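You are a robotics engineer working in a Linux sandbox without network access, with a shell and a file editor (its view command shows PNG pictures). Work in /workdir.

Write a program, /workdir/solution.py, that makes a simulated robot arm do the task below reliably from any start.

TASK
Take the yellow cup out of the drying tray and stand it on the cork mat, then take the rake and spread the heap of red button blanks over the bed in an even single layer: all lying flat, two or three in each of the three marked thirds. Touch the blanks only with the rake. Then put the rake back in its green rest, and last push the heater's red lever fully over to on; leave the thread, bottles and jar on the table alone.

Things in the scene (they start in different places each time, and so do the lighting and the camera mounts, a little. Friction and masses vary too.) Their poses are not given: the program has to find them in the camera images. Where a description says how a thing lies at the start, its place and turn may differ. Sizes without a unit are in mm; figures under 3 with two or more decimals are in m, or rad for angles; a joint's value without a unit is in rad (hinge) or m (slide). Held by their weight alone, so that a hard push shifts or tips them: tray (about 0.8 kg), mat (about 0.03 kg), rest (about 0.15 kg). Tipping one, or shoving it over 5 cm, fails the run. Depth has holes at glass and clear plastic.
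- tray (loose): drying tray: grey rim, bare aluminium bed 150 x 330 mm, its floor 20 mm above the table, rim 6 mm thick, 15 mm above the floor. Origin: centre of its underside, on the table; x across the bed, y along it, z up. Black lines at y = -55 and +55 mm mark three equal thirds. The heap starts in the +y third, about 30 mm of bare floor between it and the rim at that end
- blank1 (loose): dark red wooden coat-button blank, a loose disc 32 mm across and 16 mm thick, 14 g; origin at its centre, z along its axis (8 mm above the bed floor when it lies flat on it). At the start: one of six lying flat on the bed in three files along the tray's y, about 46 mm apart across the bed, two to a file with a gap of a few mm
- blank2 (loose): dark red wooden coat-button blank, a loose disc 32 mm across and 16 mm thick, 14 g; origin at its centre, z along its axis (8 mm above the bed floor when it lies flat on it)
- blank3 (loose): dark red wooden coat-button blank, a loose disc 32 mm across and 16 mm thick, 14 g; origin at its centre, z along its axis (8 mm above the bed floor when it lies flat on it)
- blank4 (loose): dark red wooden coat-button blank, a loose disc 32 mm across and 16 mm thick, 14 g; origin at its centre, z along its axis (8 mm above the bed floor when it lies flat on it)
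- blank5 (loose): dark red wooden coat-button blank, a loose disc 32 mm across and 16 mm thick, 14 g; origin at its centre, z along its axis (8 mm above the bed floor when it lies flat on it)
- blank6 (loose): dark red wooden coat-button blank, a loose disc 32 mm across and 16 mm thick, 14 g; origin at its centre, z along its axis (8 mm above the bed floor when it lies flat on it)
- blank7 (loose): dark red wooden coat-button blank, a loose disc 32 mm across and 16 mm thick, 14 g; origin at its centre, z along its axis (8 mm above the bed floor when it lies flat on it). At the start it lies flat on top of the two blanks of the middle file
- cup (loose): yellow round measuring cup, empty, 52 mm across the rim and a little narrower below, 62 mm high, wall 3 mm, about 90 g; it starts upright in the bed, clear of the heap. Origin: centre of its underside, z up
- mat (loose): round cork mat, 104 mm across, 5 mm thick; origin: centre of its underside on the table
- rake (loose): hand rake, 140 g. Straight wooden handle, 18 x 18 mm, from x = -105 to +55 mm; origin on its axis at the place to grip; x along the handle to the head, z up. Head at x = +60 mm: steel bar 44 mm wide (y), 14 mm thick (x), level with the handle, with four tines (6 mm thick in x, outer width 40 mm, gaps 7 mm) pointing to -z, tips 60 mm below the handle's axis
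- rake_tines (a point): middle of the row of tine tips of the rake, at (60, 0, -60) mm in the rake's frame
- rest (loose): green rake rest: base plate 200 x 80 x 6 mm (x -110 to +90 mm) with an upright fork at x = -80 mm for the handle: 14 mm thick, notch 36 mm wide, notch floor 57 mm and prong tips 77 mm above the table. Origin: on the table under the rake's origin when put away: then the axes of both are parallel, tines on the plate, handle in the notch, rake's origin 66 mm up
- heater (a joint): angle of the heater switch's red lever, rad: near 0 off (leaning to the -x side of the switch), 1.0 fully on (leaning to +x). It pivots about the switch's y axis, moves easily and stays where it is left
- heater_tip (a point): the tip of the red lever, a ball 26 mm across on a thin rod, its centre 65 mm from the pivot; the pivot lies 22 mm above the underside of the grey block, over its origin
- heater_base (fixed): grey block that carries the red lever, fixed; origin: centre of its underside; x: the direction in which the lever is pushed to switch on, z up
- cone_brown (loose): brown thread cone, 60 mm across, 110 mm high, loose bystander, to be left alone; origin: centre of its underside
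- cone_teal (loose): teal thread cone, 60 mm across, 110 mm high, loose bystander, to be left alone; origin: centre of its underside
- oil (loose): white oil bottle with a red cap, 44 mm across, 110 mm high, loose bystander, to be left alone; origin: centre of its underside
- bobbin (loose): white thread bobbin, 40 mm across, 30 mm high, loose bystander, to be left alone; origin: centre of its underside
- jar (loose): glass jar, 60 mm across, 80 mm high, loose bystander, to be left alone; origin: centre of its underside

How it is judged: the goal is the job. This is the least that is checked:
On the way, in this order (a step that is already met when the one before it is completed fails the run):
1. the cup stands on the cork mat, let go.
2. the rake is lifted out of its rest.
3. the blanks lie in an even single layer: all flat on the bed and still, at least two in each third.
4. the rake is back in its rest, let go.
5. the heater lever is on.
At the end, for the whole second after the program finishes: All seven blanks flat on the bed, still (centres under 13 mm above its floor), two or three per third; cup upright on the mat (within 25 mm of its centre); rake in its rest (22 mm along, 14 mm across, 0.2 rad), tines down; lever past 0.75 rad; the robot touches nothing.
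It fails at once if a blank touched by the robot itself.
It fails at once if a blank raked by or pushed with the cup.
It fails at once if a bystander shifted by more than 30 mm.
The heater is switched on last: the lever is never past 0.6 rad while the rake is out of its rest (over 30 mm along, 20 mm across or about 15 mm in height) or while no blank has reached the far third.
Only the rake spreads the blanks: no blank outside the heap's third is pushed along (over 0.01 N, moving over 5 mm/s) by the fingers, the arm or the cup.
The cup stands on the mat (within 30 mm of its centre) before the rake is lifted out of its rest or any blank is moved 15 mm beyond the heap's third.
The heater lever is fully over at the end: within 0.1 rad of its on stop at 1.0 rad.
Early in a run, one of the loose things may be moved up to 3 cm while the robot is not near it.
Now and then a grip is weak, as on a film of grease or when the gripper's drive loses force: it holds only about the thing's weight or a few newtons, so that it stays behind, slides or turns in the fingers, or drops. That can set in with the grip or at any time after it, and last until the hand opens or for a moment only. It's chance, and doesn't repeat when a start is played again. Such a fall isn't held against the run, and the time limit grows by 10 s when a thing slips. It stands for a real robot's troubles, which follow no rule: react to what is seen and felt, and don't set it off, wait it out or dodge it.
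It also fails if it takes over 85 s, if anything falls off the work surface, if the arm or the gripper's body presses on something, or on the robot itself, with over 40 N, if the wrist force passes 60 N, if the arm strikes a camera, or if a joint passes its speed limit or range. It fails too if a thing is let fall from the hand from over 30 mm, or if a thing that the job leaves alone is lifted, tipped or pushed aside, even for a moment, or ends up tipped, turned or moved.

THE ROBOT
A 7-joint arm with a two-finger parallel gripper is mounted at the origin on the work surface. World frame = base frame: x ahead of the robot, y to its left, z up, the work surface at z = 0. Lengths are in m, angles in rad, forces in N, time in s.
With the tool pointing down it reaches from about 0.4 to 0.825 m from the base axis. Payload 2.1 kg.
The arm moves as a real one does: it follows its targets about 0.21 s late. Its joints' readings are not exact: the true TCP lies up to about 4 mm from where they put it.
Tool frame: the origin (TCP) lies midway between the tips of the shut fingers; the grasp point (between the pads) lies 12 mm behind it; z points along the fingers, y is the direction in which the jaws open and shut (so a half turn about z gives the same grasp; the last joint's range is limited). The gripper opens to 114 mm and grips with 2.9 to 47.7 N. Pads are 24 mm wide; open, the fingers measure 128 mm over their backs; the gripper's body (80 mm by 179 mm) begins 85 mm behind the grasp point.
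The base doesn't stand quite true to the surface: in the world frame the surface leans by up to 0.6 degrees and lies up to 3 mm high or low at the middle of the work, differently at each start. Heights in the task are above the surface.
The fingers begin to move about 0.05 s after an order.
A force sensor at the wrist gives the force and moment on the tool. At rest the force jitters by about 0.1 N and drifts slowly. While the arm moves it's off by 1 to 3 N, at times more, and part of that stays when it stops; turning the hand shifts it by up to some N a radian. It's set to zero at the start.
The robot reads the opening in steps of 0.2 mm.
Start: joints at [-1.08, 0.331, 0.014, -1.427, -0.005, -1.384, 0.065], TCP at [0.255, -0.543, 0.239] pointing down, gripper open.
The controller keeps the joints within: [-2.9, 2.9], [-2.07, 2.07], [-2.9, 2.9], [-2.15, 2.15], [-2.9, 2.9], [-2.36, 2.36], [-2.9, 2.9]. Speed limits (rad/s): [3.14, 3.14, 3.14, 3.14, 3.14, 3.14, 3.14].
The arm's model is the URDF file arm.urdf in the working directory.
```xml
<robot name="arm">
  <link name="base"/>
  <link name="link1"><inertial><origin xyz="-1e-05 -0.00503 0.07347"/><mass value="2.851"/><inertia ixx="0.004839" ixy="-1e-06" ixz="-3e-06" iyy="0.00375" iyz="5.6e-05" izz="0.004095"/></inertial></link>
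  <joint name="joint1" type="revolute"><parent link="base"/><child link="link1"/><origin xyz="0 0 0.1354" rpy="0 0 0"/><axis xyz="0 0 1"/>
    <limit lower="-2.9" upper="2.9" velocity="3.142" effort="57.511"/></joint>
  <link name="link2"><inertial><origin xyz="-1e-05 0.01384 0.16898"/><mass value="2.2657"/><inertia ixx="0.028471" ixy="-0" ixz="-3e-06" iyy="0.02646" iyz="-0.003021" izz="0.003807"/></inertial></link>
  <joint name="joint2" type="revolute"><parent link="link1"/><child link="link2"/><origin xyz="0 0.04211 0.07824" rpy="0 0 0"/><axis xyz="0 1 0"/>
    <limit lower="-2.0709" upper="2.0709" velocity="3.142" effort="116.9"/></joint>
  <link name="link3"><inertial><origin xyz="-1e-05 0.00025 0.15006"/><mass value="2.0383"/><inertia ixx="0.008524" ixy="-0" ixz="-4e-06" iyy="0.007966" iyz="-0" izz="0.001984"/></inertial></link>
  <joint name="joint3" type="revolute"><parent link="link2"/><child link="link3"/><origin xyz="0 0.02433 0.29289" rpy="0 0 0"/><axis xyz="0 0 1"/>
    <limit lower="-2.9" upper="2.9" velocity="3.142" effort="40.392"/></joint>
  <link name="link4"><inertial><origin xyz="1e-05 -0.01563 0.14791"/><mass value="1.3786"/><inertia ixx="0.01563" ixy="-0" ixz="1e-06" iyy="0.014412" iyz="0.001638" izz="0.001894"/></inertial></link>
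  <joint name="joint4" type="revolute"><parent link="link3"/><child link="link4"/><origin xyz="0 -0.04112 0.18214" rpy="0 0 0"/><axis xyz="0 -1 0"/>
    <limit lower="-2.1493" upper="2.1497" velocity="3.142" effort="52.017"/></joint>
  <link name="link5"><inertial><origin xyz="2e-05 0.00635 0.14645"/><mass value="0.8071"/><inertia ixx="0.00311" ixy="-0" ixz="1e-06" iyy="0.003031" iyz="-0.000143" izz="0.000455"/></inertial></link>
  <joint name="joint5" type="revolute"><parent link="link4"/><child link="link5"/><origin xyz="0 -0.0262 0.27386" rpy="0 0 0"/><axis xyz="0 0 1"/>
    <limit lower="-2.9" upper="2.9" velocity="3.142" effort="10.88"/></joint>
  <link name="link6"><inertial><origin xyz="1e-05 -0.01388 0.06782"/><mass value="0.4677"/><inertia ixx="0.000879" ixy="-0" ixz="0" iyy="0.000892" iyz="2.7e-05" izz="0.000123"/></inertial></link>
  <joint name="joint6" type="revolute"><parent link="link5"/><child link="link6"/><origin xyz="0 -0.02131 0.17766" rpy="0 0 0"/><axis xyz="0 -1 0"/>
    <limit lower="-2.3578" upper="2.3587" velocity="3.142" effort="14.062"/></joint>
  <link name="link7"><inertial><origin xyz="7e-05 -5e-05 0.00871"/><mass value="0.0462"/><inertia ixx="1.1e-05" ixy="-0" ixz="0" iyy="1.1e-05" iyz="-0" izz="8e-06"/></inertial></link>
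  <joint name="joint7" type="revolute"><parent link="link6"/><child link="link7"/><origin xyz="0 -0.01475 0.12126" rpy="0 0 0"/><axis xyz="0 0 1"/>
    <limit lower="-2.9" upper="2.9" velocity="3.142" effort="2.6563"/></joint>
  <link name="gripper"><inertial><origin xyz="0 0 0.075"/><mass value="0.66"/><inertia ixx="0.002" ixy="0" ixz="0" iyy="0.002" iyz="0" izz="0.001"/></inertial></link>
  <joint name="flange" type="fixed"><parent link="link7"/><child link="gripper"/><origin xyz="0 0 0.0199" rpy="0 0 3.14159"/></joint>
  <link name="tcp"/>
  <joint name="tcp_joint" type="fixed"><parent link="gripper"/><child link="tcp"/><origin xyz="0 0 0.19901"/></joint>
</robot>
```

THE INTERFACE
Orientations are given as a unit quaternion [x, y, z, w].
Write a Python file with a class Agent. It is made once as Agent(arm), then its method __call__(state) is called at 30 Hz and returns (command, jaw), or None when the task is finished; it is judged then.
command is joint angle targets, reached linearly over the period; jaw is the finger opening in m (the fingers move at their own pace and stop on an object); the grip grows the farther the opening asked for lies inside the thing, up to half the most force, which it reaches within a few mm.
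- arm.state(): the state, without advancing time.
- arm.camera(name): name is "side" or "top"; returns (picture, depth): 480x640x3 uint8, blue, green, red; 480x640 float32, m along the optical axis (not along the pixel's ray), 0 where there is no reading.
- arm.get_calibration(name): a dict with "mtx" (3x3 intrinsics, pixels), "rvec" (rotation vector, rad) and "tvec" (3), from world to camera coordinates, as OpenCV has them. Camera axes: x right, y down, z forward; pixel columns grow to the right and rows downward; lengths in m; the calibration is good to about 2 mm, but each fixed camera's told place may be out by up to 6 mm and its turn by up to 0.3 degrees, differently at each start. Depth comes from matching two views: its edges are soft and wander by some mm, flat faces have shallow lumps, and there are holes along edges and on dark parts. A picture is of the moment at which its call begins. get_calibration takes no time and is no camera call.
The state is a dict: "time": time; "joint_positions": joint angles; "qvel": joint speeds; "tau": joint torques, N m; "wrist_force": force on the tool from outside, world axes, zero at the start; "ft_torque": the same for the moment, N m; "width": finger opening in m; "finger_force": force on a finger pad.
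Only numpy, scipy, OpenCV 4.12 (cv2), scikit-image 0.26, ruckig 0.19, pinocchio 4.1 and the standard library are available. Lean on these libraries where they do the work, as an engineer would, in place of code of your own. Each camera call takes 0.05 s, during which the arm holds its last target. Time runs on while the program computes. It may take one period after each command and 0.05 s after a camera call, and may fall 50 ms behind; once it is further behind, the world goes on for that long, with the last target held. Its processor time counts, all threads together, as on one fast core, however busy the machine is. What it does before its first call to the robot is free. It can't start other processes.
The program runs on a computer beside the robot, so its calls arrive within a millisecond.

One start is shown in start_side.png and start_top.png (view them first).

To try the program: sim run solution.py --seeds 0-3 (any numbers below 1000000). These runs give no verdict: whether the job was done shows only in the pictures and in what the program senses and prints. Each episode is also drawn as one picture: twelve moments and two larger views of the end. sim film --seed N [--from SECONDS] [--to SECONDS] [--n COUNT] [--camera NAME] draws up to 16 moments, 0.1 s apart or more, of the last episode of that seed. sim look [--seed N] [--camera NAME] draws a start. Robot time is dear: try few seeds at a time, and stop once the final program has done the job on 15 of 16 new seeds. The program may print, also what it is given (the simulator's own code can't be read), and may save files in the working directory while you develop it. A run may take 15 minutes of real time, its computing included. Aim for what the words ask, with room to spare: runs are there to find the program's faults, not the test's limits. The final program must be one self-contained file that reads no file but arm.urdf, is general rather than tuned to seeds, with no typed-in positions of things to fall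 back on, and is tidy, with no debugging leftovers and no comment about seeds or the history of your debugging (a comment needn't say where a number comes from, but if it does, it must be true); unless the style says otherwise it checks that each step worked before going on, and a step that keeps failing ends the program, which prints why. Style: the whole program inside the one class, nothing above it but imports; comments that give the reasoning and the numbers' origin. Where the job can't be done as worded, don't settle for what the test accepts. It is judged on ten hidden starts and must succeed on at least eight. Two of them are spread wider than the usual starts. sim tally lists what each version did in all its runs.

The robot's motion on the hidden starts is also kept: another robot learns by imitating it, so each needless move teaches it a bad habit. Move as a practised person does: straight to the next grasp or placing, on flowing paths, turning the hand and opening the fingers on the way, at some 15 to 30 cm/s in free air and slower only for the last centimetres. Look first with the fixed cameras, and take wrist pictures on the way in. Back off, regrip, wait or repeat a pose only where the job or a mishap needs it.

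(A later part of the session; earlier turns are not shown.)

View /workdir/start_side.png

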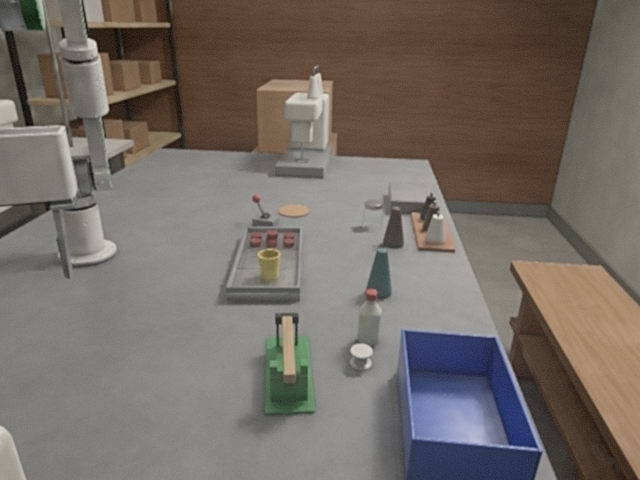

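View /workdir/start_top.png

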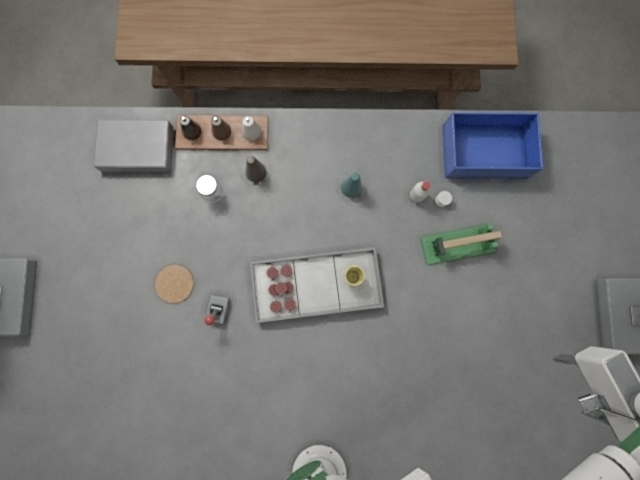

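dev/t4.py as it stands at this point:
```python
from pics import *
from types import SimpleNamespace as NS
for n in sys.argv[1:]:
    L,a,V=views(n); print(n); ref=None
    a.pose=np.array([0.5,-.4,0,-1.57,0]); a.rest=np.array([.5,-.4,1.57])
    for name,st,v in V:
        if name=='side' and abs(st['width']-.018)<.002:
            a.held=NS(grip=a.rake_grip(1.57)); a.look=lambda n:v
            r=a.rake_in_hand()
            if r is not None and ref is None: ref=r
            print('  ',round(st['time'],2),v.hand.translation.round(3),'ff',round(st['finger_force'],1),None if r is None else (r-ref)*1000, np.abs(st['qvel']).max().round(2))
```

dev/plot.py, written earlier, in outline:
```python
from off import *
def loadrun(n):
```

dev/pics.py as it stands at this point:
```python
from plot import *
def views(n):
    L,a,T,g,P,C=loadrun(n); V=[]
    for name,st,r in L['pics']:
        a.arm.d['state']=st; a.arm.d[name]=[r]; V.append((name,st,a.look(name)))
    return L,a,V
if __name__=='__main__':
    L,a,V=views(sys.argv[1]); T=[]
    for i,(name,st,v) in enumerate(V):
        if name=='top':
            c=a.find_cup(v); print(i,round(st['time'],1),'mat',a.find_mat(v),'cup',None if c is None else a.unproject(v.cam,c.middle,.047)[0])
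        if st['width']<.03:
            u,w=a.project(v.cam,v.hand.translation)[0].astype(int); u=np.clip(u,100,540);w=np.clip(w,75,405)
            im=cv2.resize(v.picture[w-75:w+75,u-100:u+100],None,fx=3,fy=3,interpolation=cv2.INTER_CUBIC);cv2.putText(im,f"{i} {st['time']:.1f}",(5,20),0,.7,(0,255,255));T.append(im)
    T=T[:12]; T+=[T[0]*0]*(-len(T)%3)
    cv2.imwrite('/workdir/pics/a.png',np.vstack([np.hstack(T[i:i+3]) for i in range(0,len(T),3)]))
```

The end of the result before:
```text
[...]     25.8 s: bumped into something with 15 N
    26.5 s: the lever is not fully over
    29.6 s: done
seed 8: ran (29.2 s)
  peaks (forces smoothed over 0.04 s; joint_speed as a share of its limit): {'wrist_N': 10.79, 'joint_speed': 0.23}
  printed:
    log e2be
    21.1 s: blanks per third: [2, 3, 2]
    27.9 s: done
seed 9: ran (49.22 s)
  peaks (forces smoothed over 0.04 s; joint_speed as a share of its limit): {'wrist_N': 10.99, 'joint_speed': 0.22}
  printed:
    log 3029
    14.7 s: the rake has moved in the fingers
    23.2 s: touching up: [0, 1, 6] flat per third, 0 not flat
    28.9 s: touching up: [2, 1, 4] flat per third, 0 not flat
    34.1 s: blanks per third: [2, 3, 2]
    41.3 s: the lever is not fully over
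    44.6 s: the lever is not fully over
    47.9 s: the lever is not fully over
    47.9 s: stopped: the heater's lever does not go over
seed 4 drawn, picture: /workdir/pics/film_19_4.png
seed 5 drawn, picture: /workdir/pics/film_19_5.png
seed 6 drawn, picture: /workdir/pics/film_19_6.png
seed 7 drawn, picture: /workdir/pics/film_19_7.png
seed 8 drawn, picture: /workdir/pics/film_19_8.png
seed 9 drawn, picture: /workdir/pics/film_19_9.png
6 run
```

```bash
cd /workdir; python3 dev/t4.py a9ea 0537 b185 78b6 e2be 3029; python3 dev/plot.py 0537; cp pics/a.png pics/b.png; python3 dev/plot.py 78b6 24 30; cp pics/a.png pics/c.png; python3 dev/plot.py 3029 37 48
```

View /workdir/pics/b.png

View /workdir/pics/c.png

View /workdir/pics/a.png

View /workdir/pics/film_19_9.png

```text
a9ea
   11.68 [ 0.39  -0.44   0.054] ff 23.8 [0. 0. 0.] 0.02
   12.13 [ 0.386 -0.438  0.075] ff 23.8 [-0.9465 -2.7137 65.512 ] 0.21
   13.92 [ 0.584 -0.058  0.137] ff 23.8 [ 8.8771 -5.2664 65.9046] 0.65
   15.97 [ 0.574 -0.041  0.124] ff 23.8 [ 7.895  -4.7601 62.3452] 0.38
   18.42 [ 0.628 -0.042  0.125] ff 23.8 [ 6.172  -0.1931  4.6979] 0.41
   22.22 [ 0.417 -0.423  0.123] ff 23.8 [ 0.4334 -0.6987 40.9479] 0.68
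0537
   18.08 [ 0.559 -0.291  0.048] ff 23.8 [0. 0. 0.] 0.01
   18.57 [ 0.556 -0.291  0.075] ff 23.8 [ 0.1766  0.8166 -9.6417] 0.21
   20.45 [0.589 0.179 0.139] ff 23.8 [ 11.8037  -0.3659 -27.0437] 0.37
   22.47 [0.62  0.186 0.126] ff 23.8 [ 10.8739  -1.0215 -22.5941] 0.41
   24.88 [0.562 0.203 0.125] ff 23.8 [ 8.564  -2.8675 -1.4245] 0.36
   28.62 [ 0.557 -0.25   0.121] ff 23.8 [ 1.1191 -1.31   -3.0749] 0.37
b185
   11.75 [ 0.546 -0.448  0.054] ff 23.8 [0. 0. 0.] 0.02
   12.2 [ 0.543 -0.446  0.074] ff 23.8 [ 0.5066 -0.1253 -5.4035] 0.19
   13.98 [ 0.586 -0.011  0.139] ff 23.8 [  3.7919   0.9516 -28.4609] 0.43
   16.03 [ 0.625 -0.002  0.127] ff 23.8 [  5.7254   2.1165 -43.9952] 0.32
   18.42 [0.577 0.005 0.126] ff 23.8 [  5.0369   0.6026 -39.505 ] 0.36
   22.05 [ 0.546 -0.416  0.125] ff 23.8 [ 1.3713  0.4054 -2.7338] 0.39
78b6
   10.68 [ 0.583 -0.297  0.05 ] ff 23.8 [0. 0. 0.] 0.02
   11.17 [ 0.583 -0.296  0.077] ff 23.8 [ 1.7827  0.1033 -3.3266] 0.21
   13.02 [0.574 0.164 0.141] ff 23.8 [  8.0502   3.0571 -40.6909] 0.46
   15.03 [0.536 0.178 0.124] ff 23.8 [ 8.5742 -2.2834 16.0115] 0.4
   17.42 [0.583 0.173 0.127] ff 23.8 [ 7.9263 -0.2484 -2.3281] 0.55
   21.12 [ 0.589 -0.264  0.114] ff 23.8 [  0.8178   1.019  -31.3434] 0.42
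e2be
   11.45 [ 0.611 -0.341  0.053] ff 23.8 [0. 0. 0.] 0.0
   11.9 [ 0.607 -0.34   0.072] ff 23.8 [-0.9105 -1.1318 11.3038] 0.2
   13.38 [ 0.524 -0.     0.138] ff 23.8 [ 5.9876 -1.4892 -1.6217] 0.49
   15.4 [0.547 0.012 0.125] ff 23.8 [ 7.3559 -3.6975 14.1711] 0.38
   17.78 [0.496 0.011 0.125] ff 23.8 [  7.326   -1.3248 -23.7819] 0.38
   21.18 [ 0.589 -0.307  0.125] ff 23.8 [ 0.9181 -0.1403 18.2049] 0.57
3029
   10.55 [ 0.596 -0.293  0.053] ff 23.9 [0. 0. 0.] 0.01
   11.0 [ 0.59  -0.291  0.073] ff 23.8 [  0.3606   1.8761 -40.6757] 0.23
   12.65 [0.598 0.105 0.138] ff 23.8 None 0.43
   14.67 [0.632 0.119 0.125] ff 23.8 [  7.2963 -13.4198 158.0442] 0.3
   16.9 [ 0.598 -0.245  0.149] ff 23.8 [ 0.6487 -4.7203  8.579 ] 0.42
   23.25 [ 0.591 -0.292  0.053] ff 23.8 [ -0.6655   0.6955 -12.1732] 0.01
   23.77 [ 0.586 -0.29   0.08 ] ff 23.8 [ -2.5978   0.0999 -25.7143] 0.21
   25.38 [0.634 0.101 0.125] ff 23.8 [ 3.192  -2.5437 34.9284] 0.4
   29.52 [ 0.588 -0.296  0.106] ff 23.8 [ -2.514   -0.4201 -10.0815] 0.12
   31.17 [0.561 0.089 0.126] ff 23.8 None 0.47
   34.2 [ 0.592 -0.261  0.123] ff 23.8 [-3.2896 -1.3831 18.8384] 0.31
```

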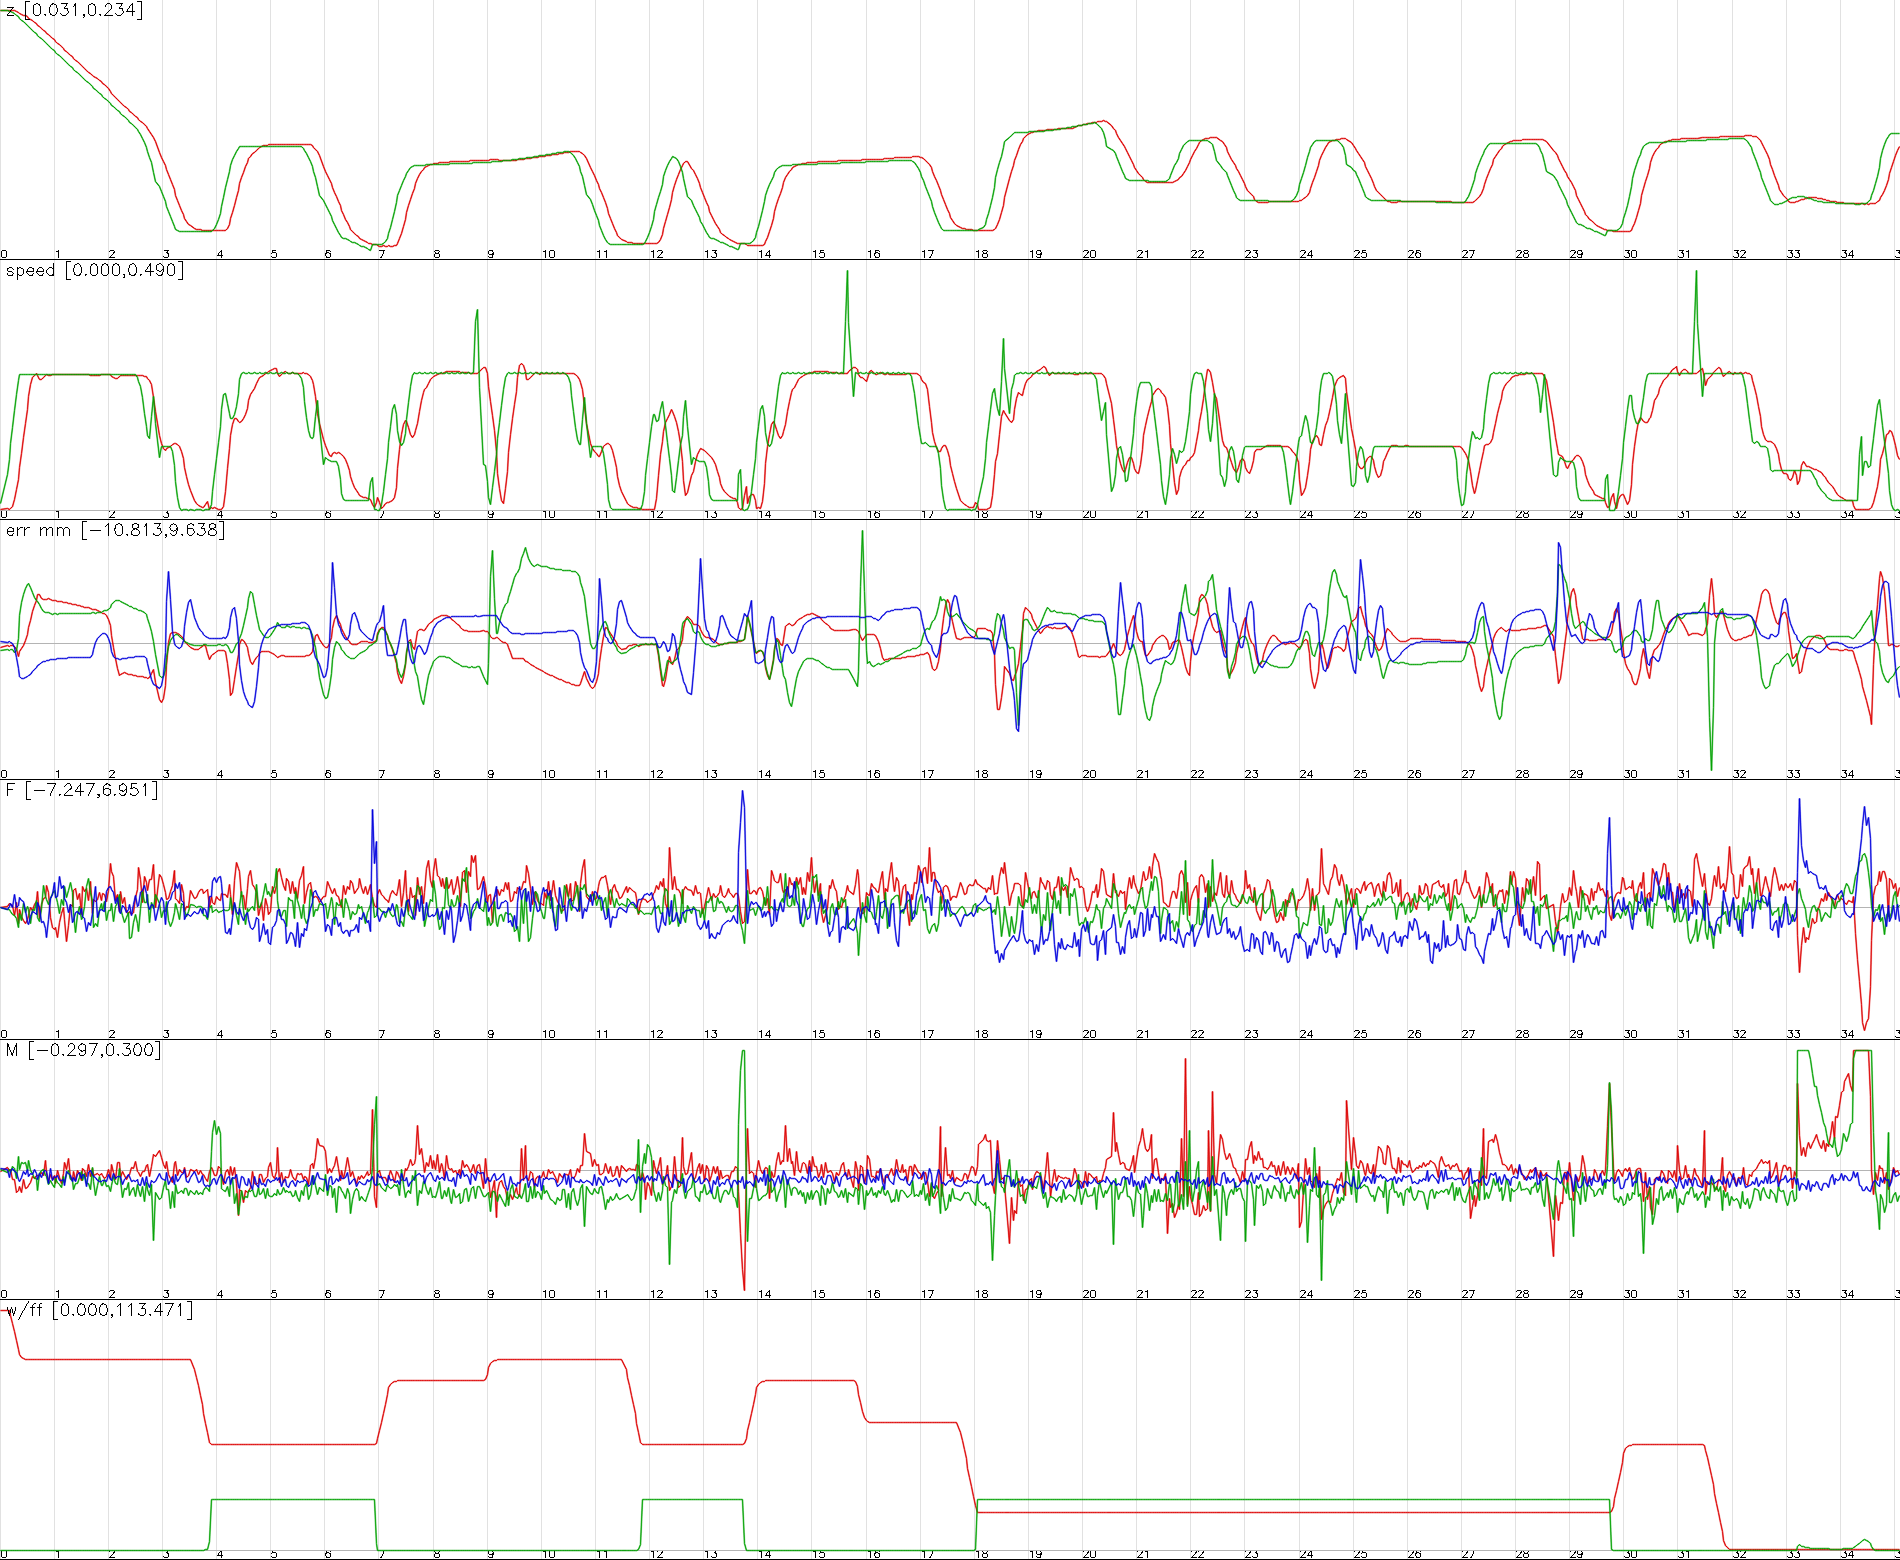

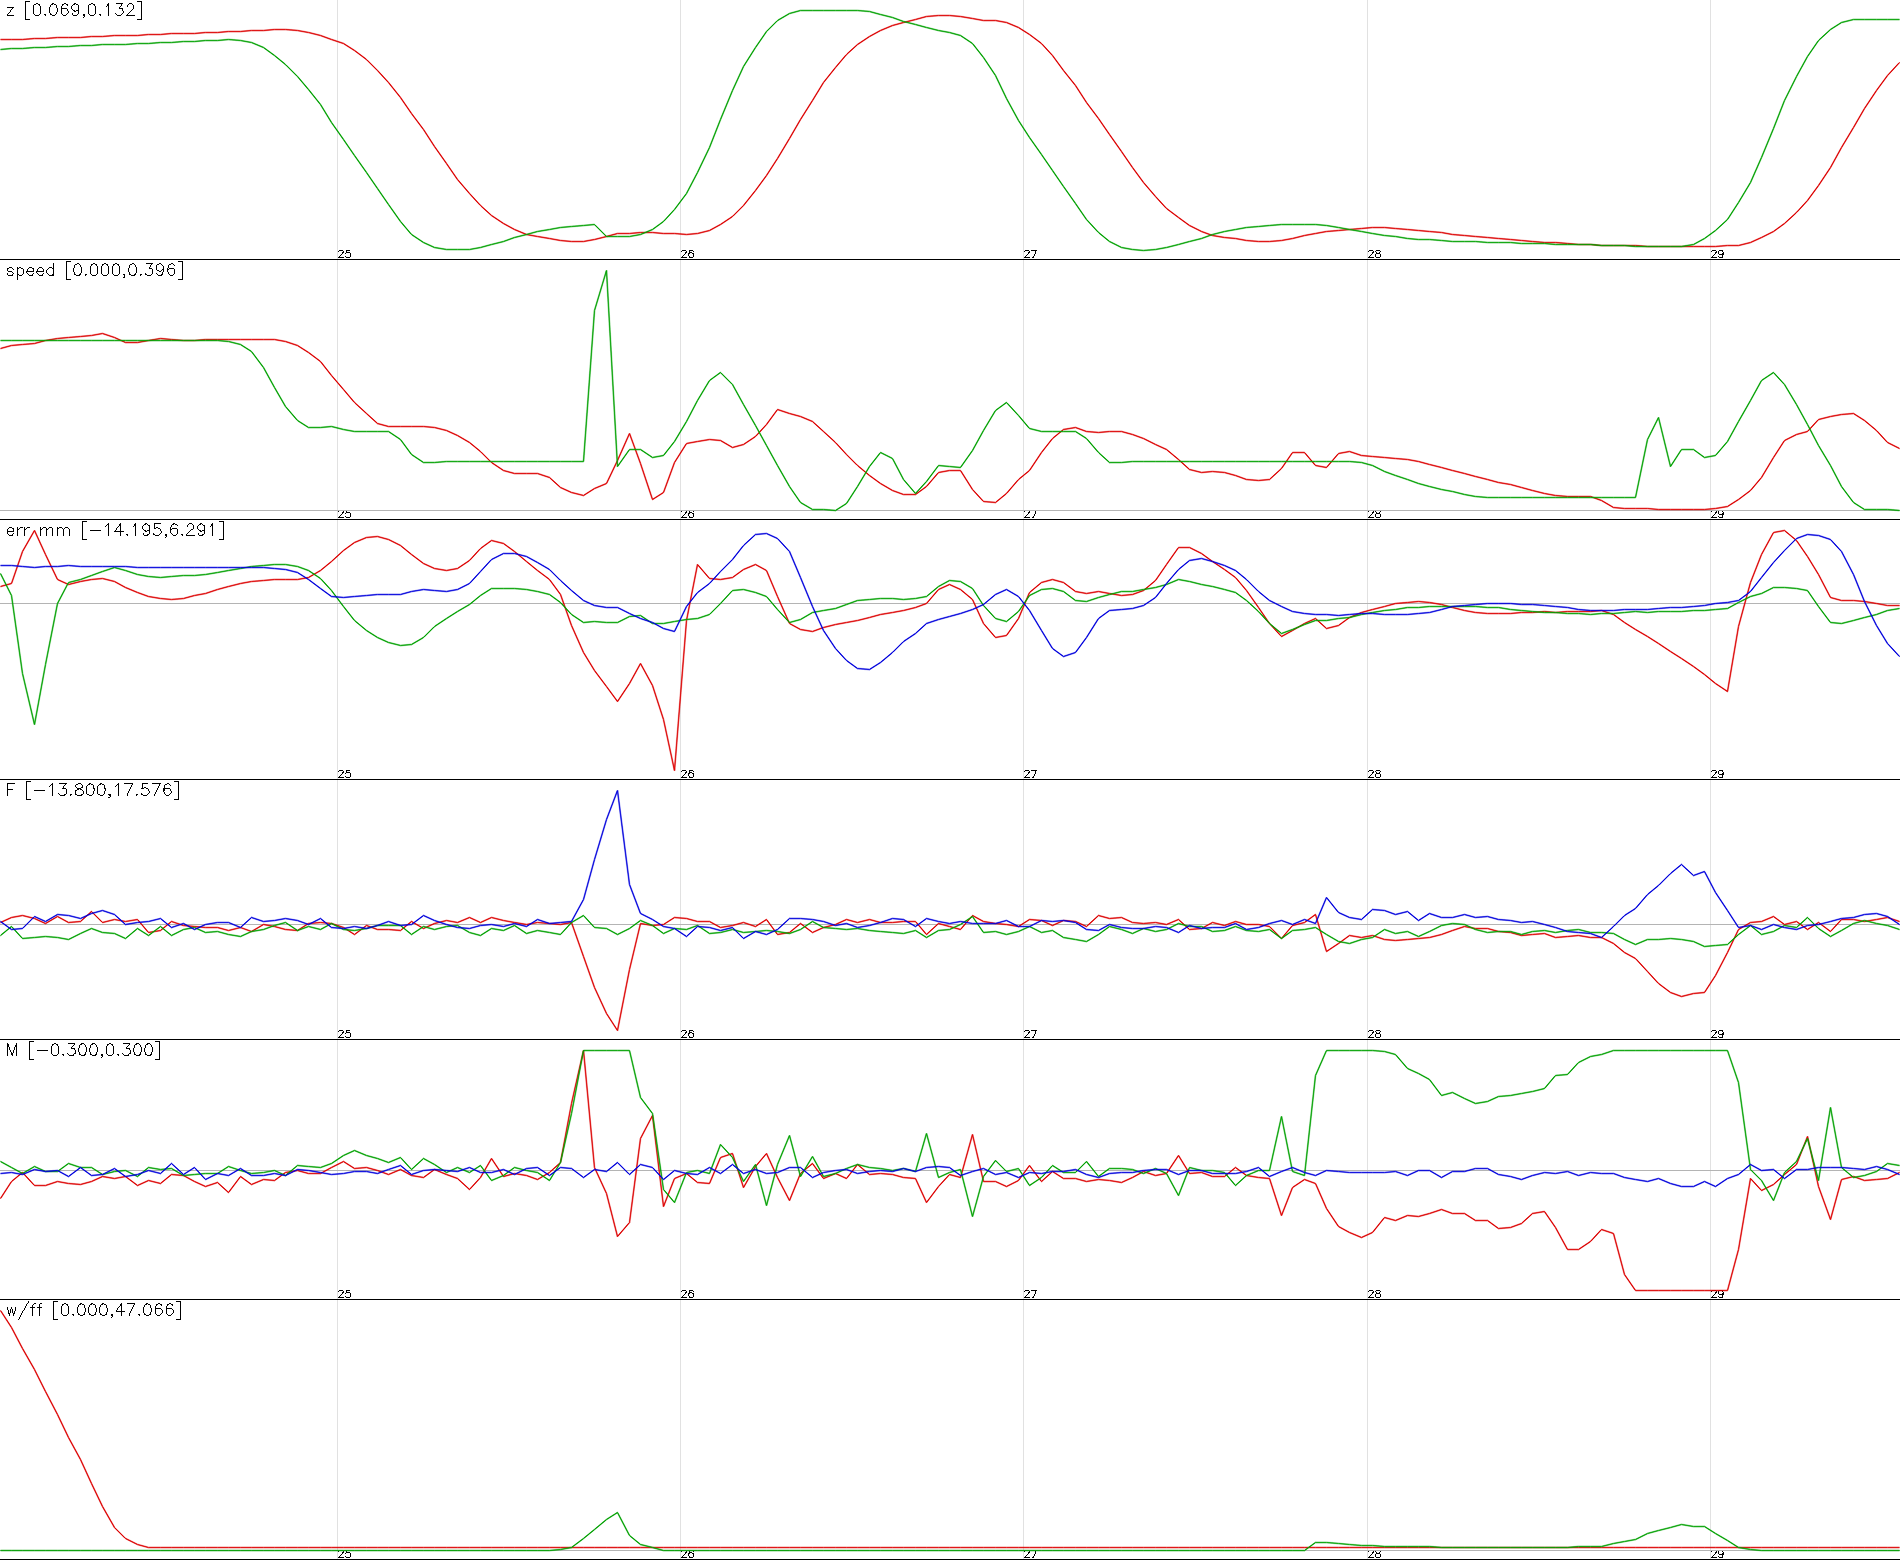

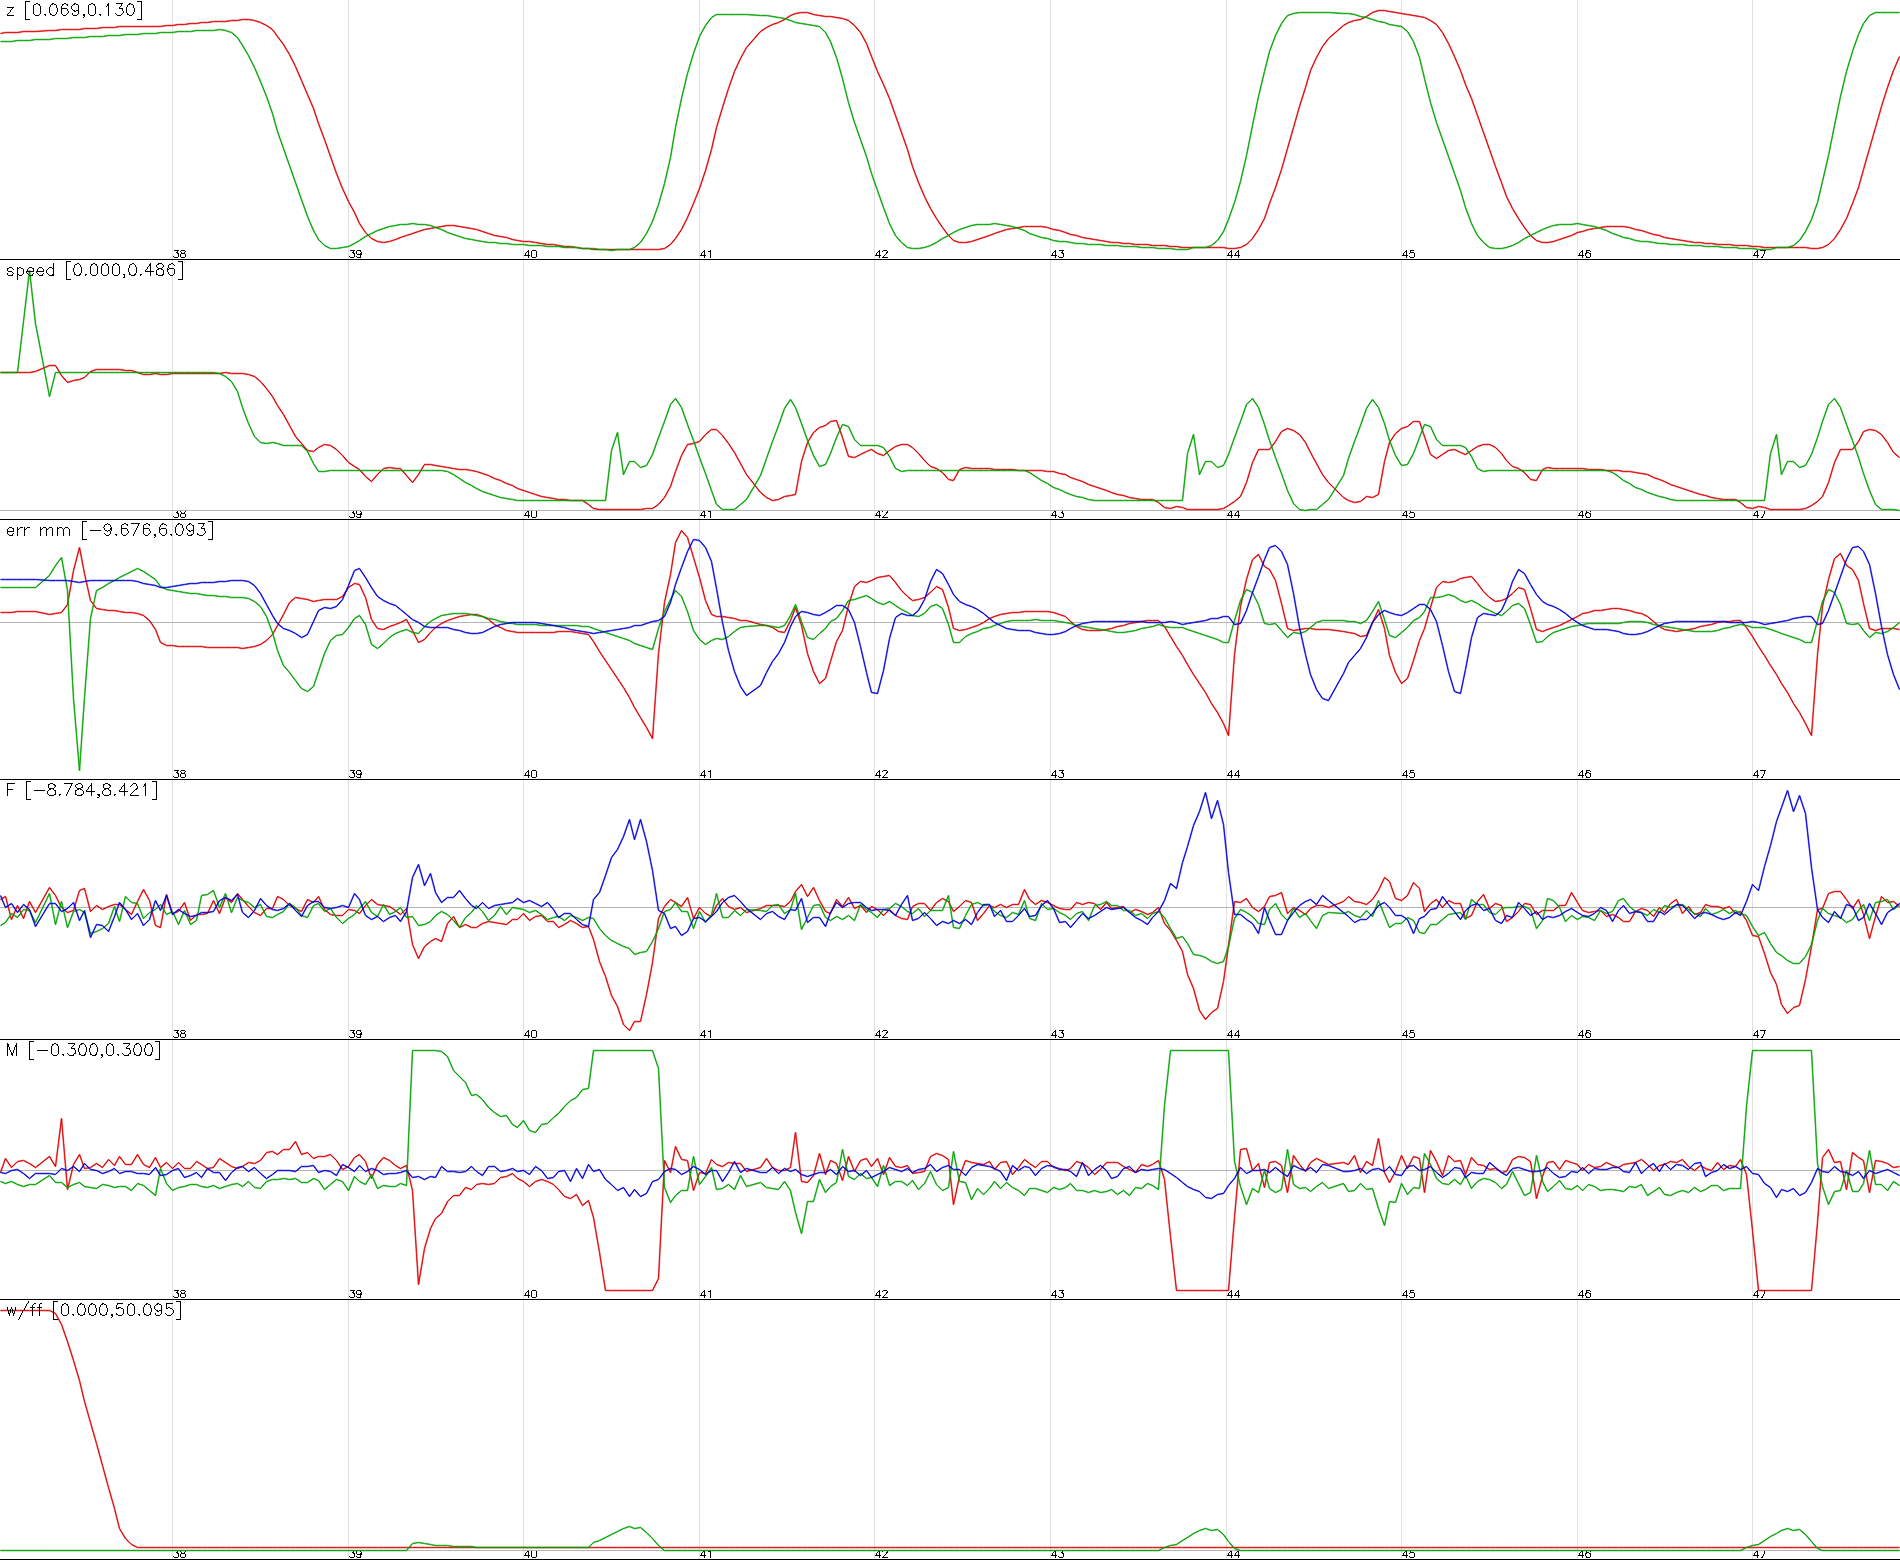

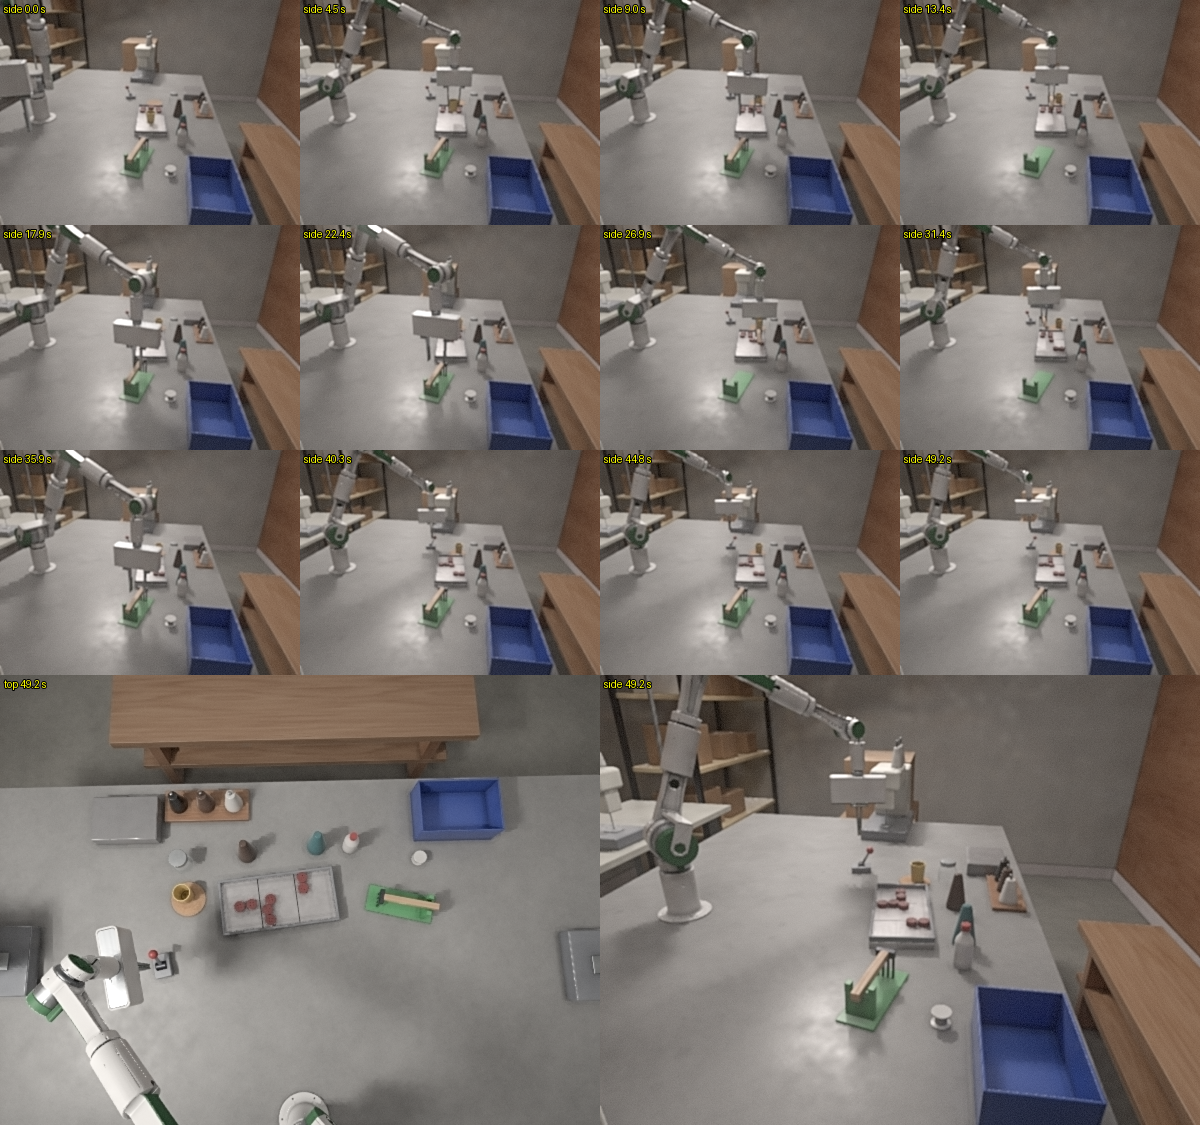

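```bash
cd /workdir; cat > dev/pics.py <<'E'
from plot import *
def views(n):
    L,a,T,g,P,C=loadrun(n); V=[]
    for name,st,r in L['pics'][:2]: a.arm.d['state']=st; a.arm.d[name]=[r]
    a.state=st; a.survey(); 
    for name,st,r in L['pics']:
        a.arm.d['state']=st; a.arm.d[name]=[r]; V.append((name,st,a.look(name)))
    return L,a,V
def crop(a,v,S=4,w=60,h=50,at=None):
    p=v.hand.translation if at is None else at
    u,r=a.project(v.cam,p[:2],p[2])[0].astype(int); u=np.clip(u,w,640-w);r=np.clip(r,h,480-h); s=np.s_[r-h:r+h,u-w:u+w]
    hh=cv2.applyColorMap(np.clip(np.nan_to_num(v.height[s])/.16*255,0,255).astype(np.uint8),cv2.COLORMAP_TURBO); hh[v.depth[s]==0]=0
    R=lambda x,i=cv2.INTER_NEAREST:cv2.resize(x,None,fx=S,fy=S,interpolation=i)
    return R(cv2.convertScaleAbs(v.picture[s],alpha=1.3),cv2.INTER_CUBIC),R(hh),lambda m:R(cv2.cvtColor(np.uint8(m[s])*255,cv2.COLOR_GRAY2BGR))
E
cat > dev/t6.py <<'E'
from pics import *
L,a,V=views('0537')
for name,st,v in V:
    if name=='top' and st['time']<16: c=a.find_cup(v); print(round(st['time'],1),a.find_mat(v),None if c is None else c.xy)
L,a,V=views('3029'); T=[]
for name,st,v in V:
    if name=='side' and (12<st['time']<15 or 31<st['time']<32 or 41<st['time']<42):
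        p,h,m=crop(a,v,4,60,40); T.append(np.hstack([p,h,m(a.coloured(v,7,24,40)),m(a.coloured(v,170,6,60))]))
print(v.cam.gain,V[0][2].cam.gain)
ball=a.to_world(a.heater,[.031,0]);u,r=a.project(v.cam,ball,.079)[0].round().astype(int)
print(v.hue[r-6:r+7,u-6:u+7]);print(v.sat[r-6:r+7,u-6:u+7])
cv2.imwrite('pics/a.png',np.vstack(T))
E
python3 dev/t6.py
```

View /workdir/pics/a.png

```text
0.0 [0.5478 0.4494] [0.5797 0.0583]
3.5 [0.5478 0.4494] None
8.8 [0.522  0.4611] [0.5515 0.453 ]
11.5 [0.5222 0.46  ] [0.5509 0.4532]
15.7 [0.5221 0.4613] [0.5256 0.4617]
[0.8889 0.8649 0.8366] [0.9209 0.8889 0.8707]
[[  0 176   0   0   0 170   0   0 105 120 120  90 120]
 [177 178 178   0   0   0   0   0 150 120   0   0  90]
 [  0   0 179   0   0   0   0   0 120  90   0   0 120]
 [  0   1   0   1   2 178 175 170 150 120   0 120  90]
 [  0   0   0   1   0   0 176 165   0   0 120  90   0]
 [  1   0   0   1   1   2   0 170 165 120 120  90  90]
 [  1   1   1   1   2   0   0   0 150 120  90  90  90]
 [  0   3   1   2   0   0   0 160 150  90  90  90  90]
 [  2   2   2   3   0   0 170 150   0  90  90 105   0]
 [  0   0   0   0   0 165 150   0   0   0 120  90   0]
 [173   0 160   0 165   0   0 150 120  60   0  90   0]
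 [  0 150 150   0 150   0  90 150  90   0  90  90  90]
 [  0  90 120  90 120  90   0   0   0 120  90 120  90]]
[[ 9 14 12  9  9  5  2  2  4  2  2  2  2]
 [19 22 23 20 16  9  4  2  2  2  0  0  2]
 [30 33 38 33 24 14  5  2  2  2  0  0  2]
 [48 51 56 57 43 23 11  5  2  2  0  2  2]
 [73 72 77 78 62 31 15  7  2  0  2  2  0]
 [85 94 88 87 81 39 11  5  4  2  2  2  2]
 [90 89 92 89 73 33 11  5  2  2  2  2  2]
 [67 82 86 72 44 20  7  5  2  2  2  2  2]
 [48 56 50 36 20  9  5  2  0  2  2  4  0]
 [23 17 19 13  7  3  2  0  0  0  2  2  0]
 [ 9  4  5  5  3  0  0  2  2  2  0  2  0]
 [ 0  2  2  2  2  0  2  2  2  2  2  2  2]
 [ 0  2  2  2  2  2  0  0  0  2  2  2  2]]
```

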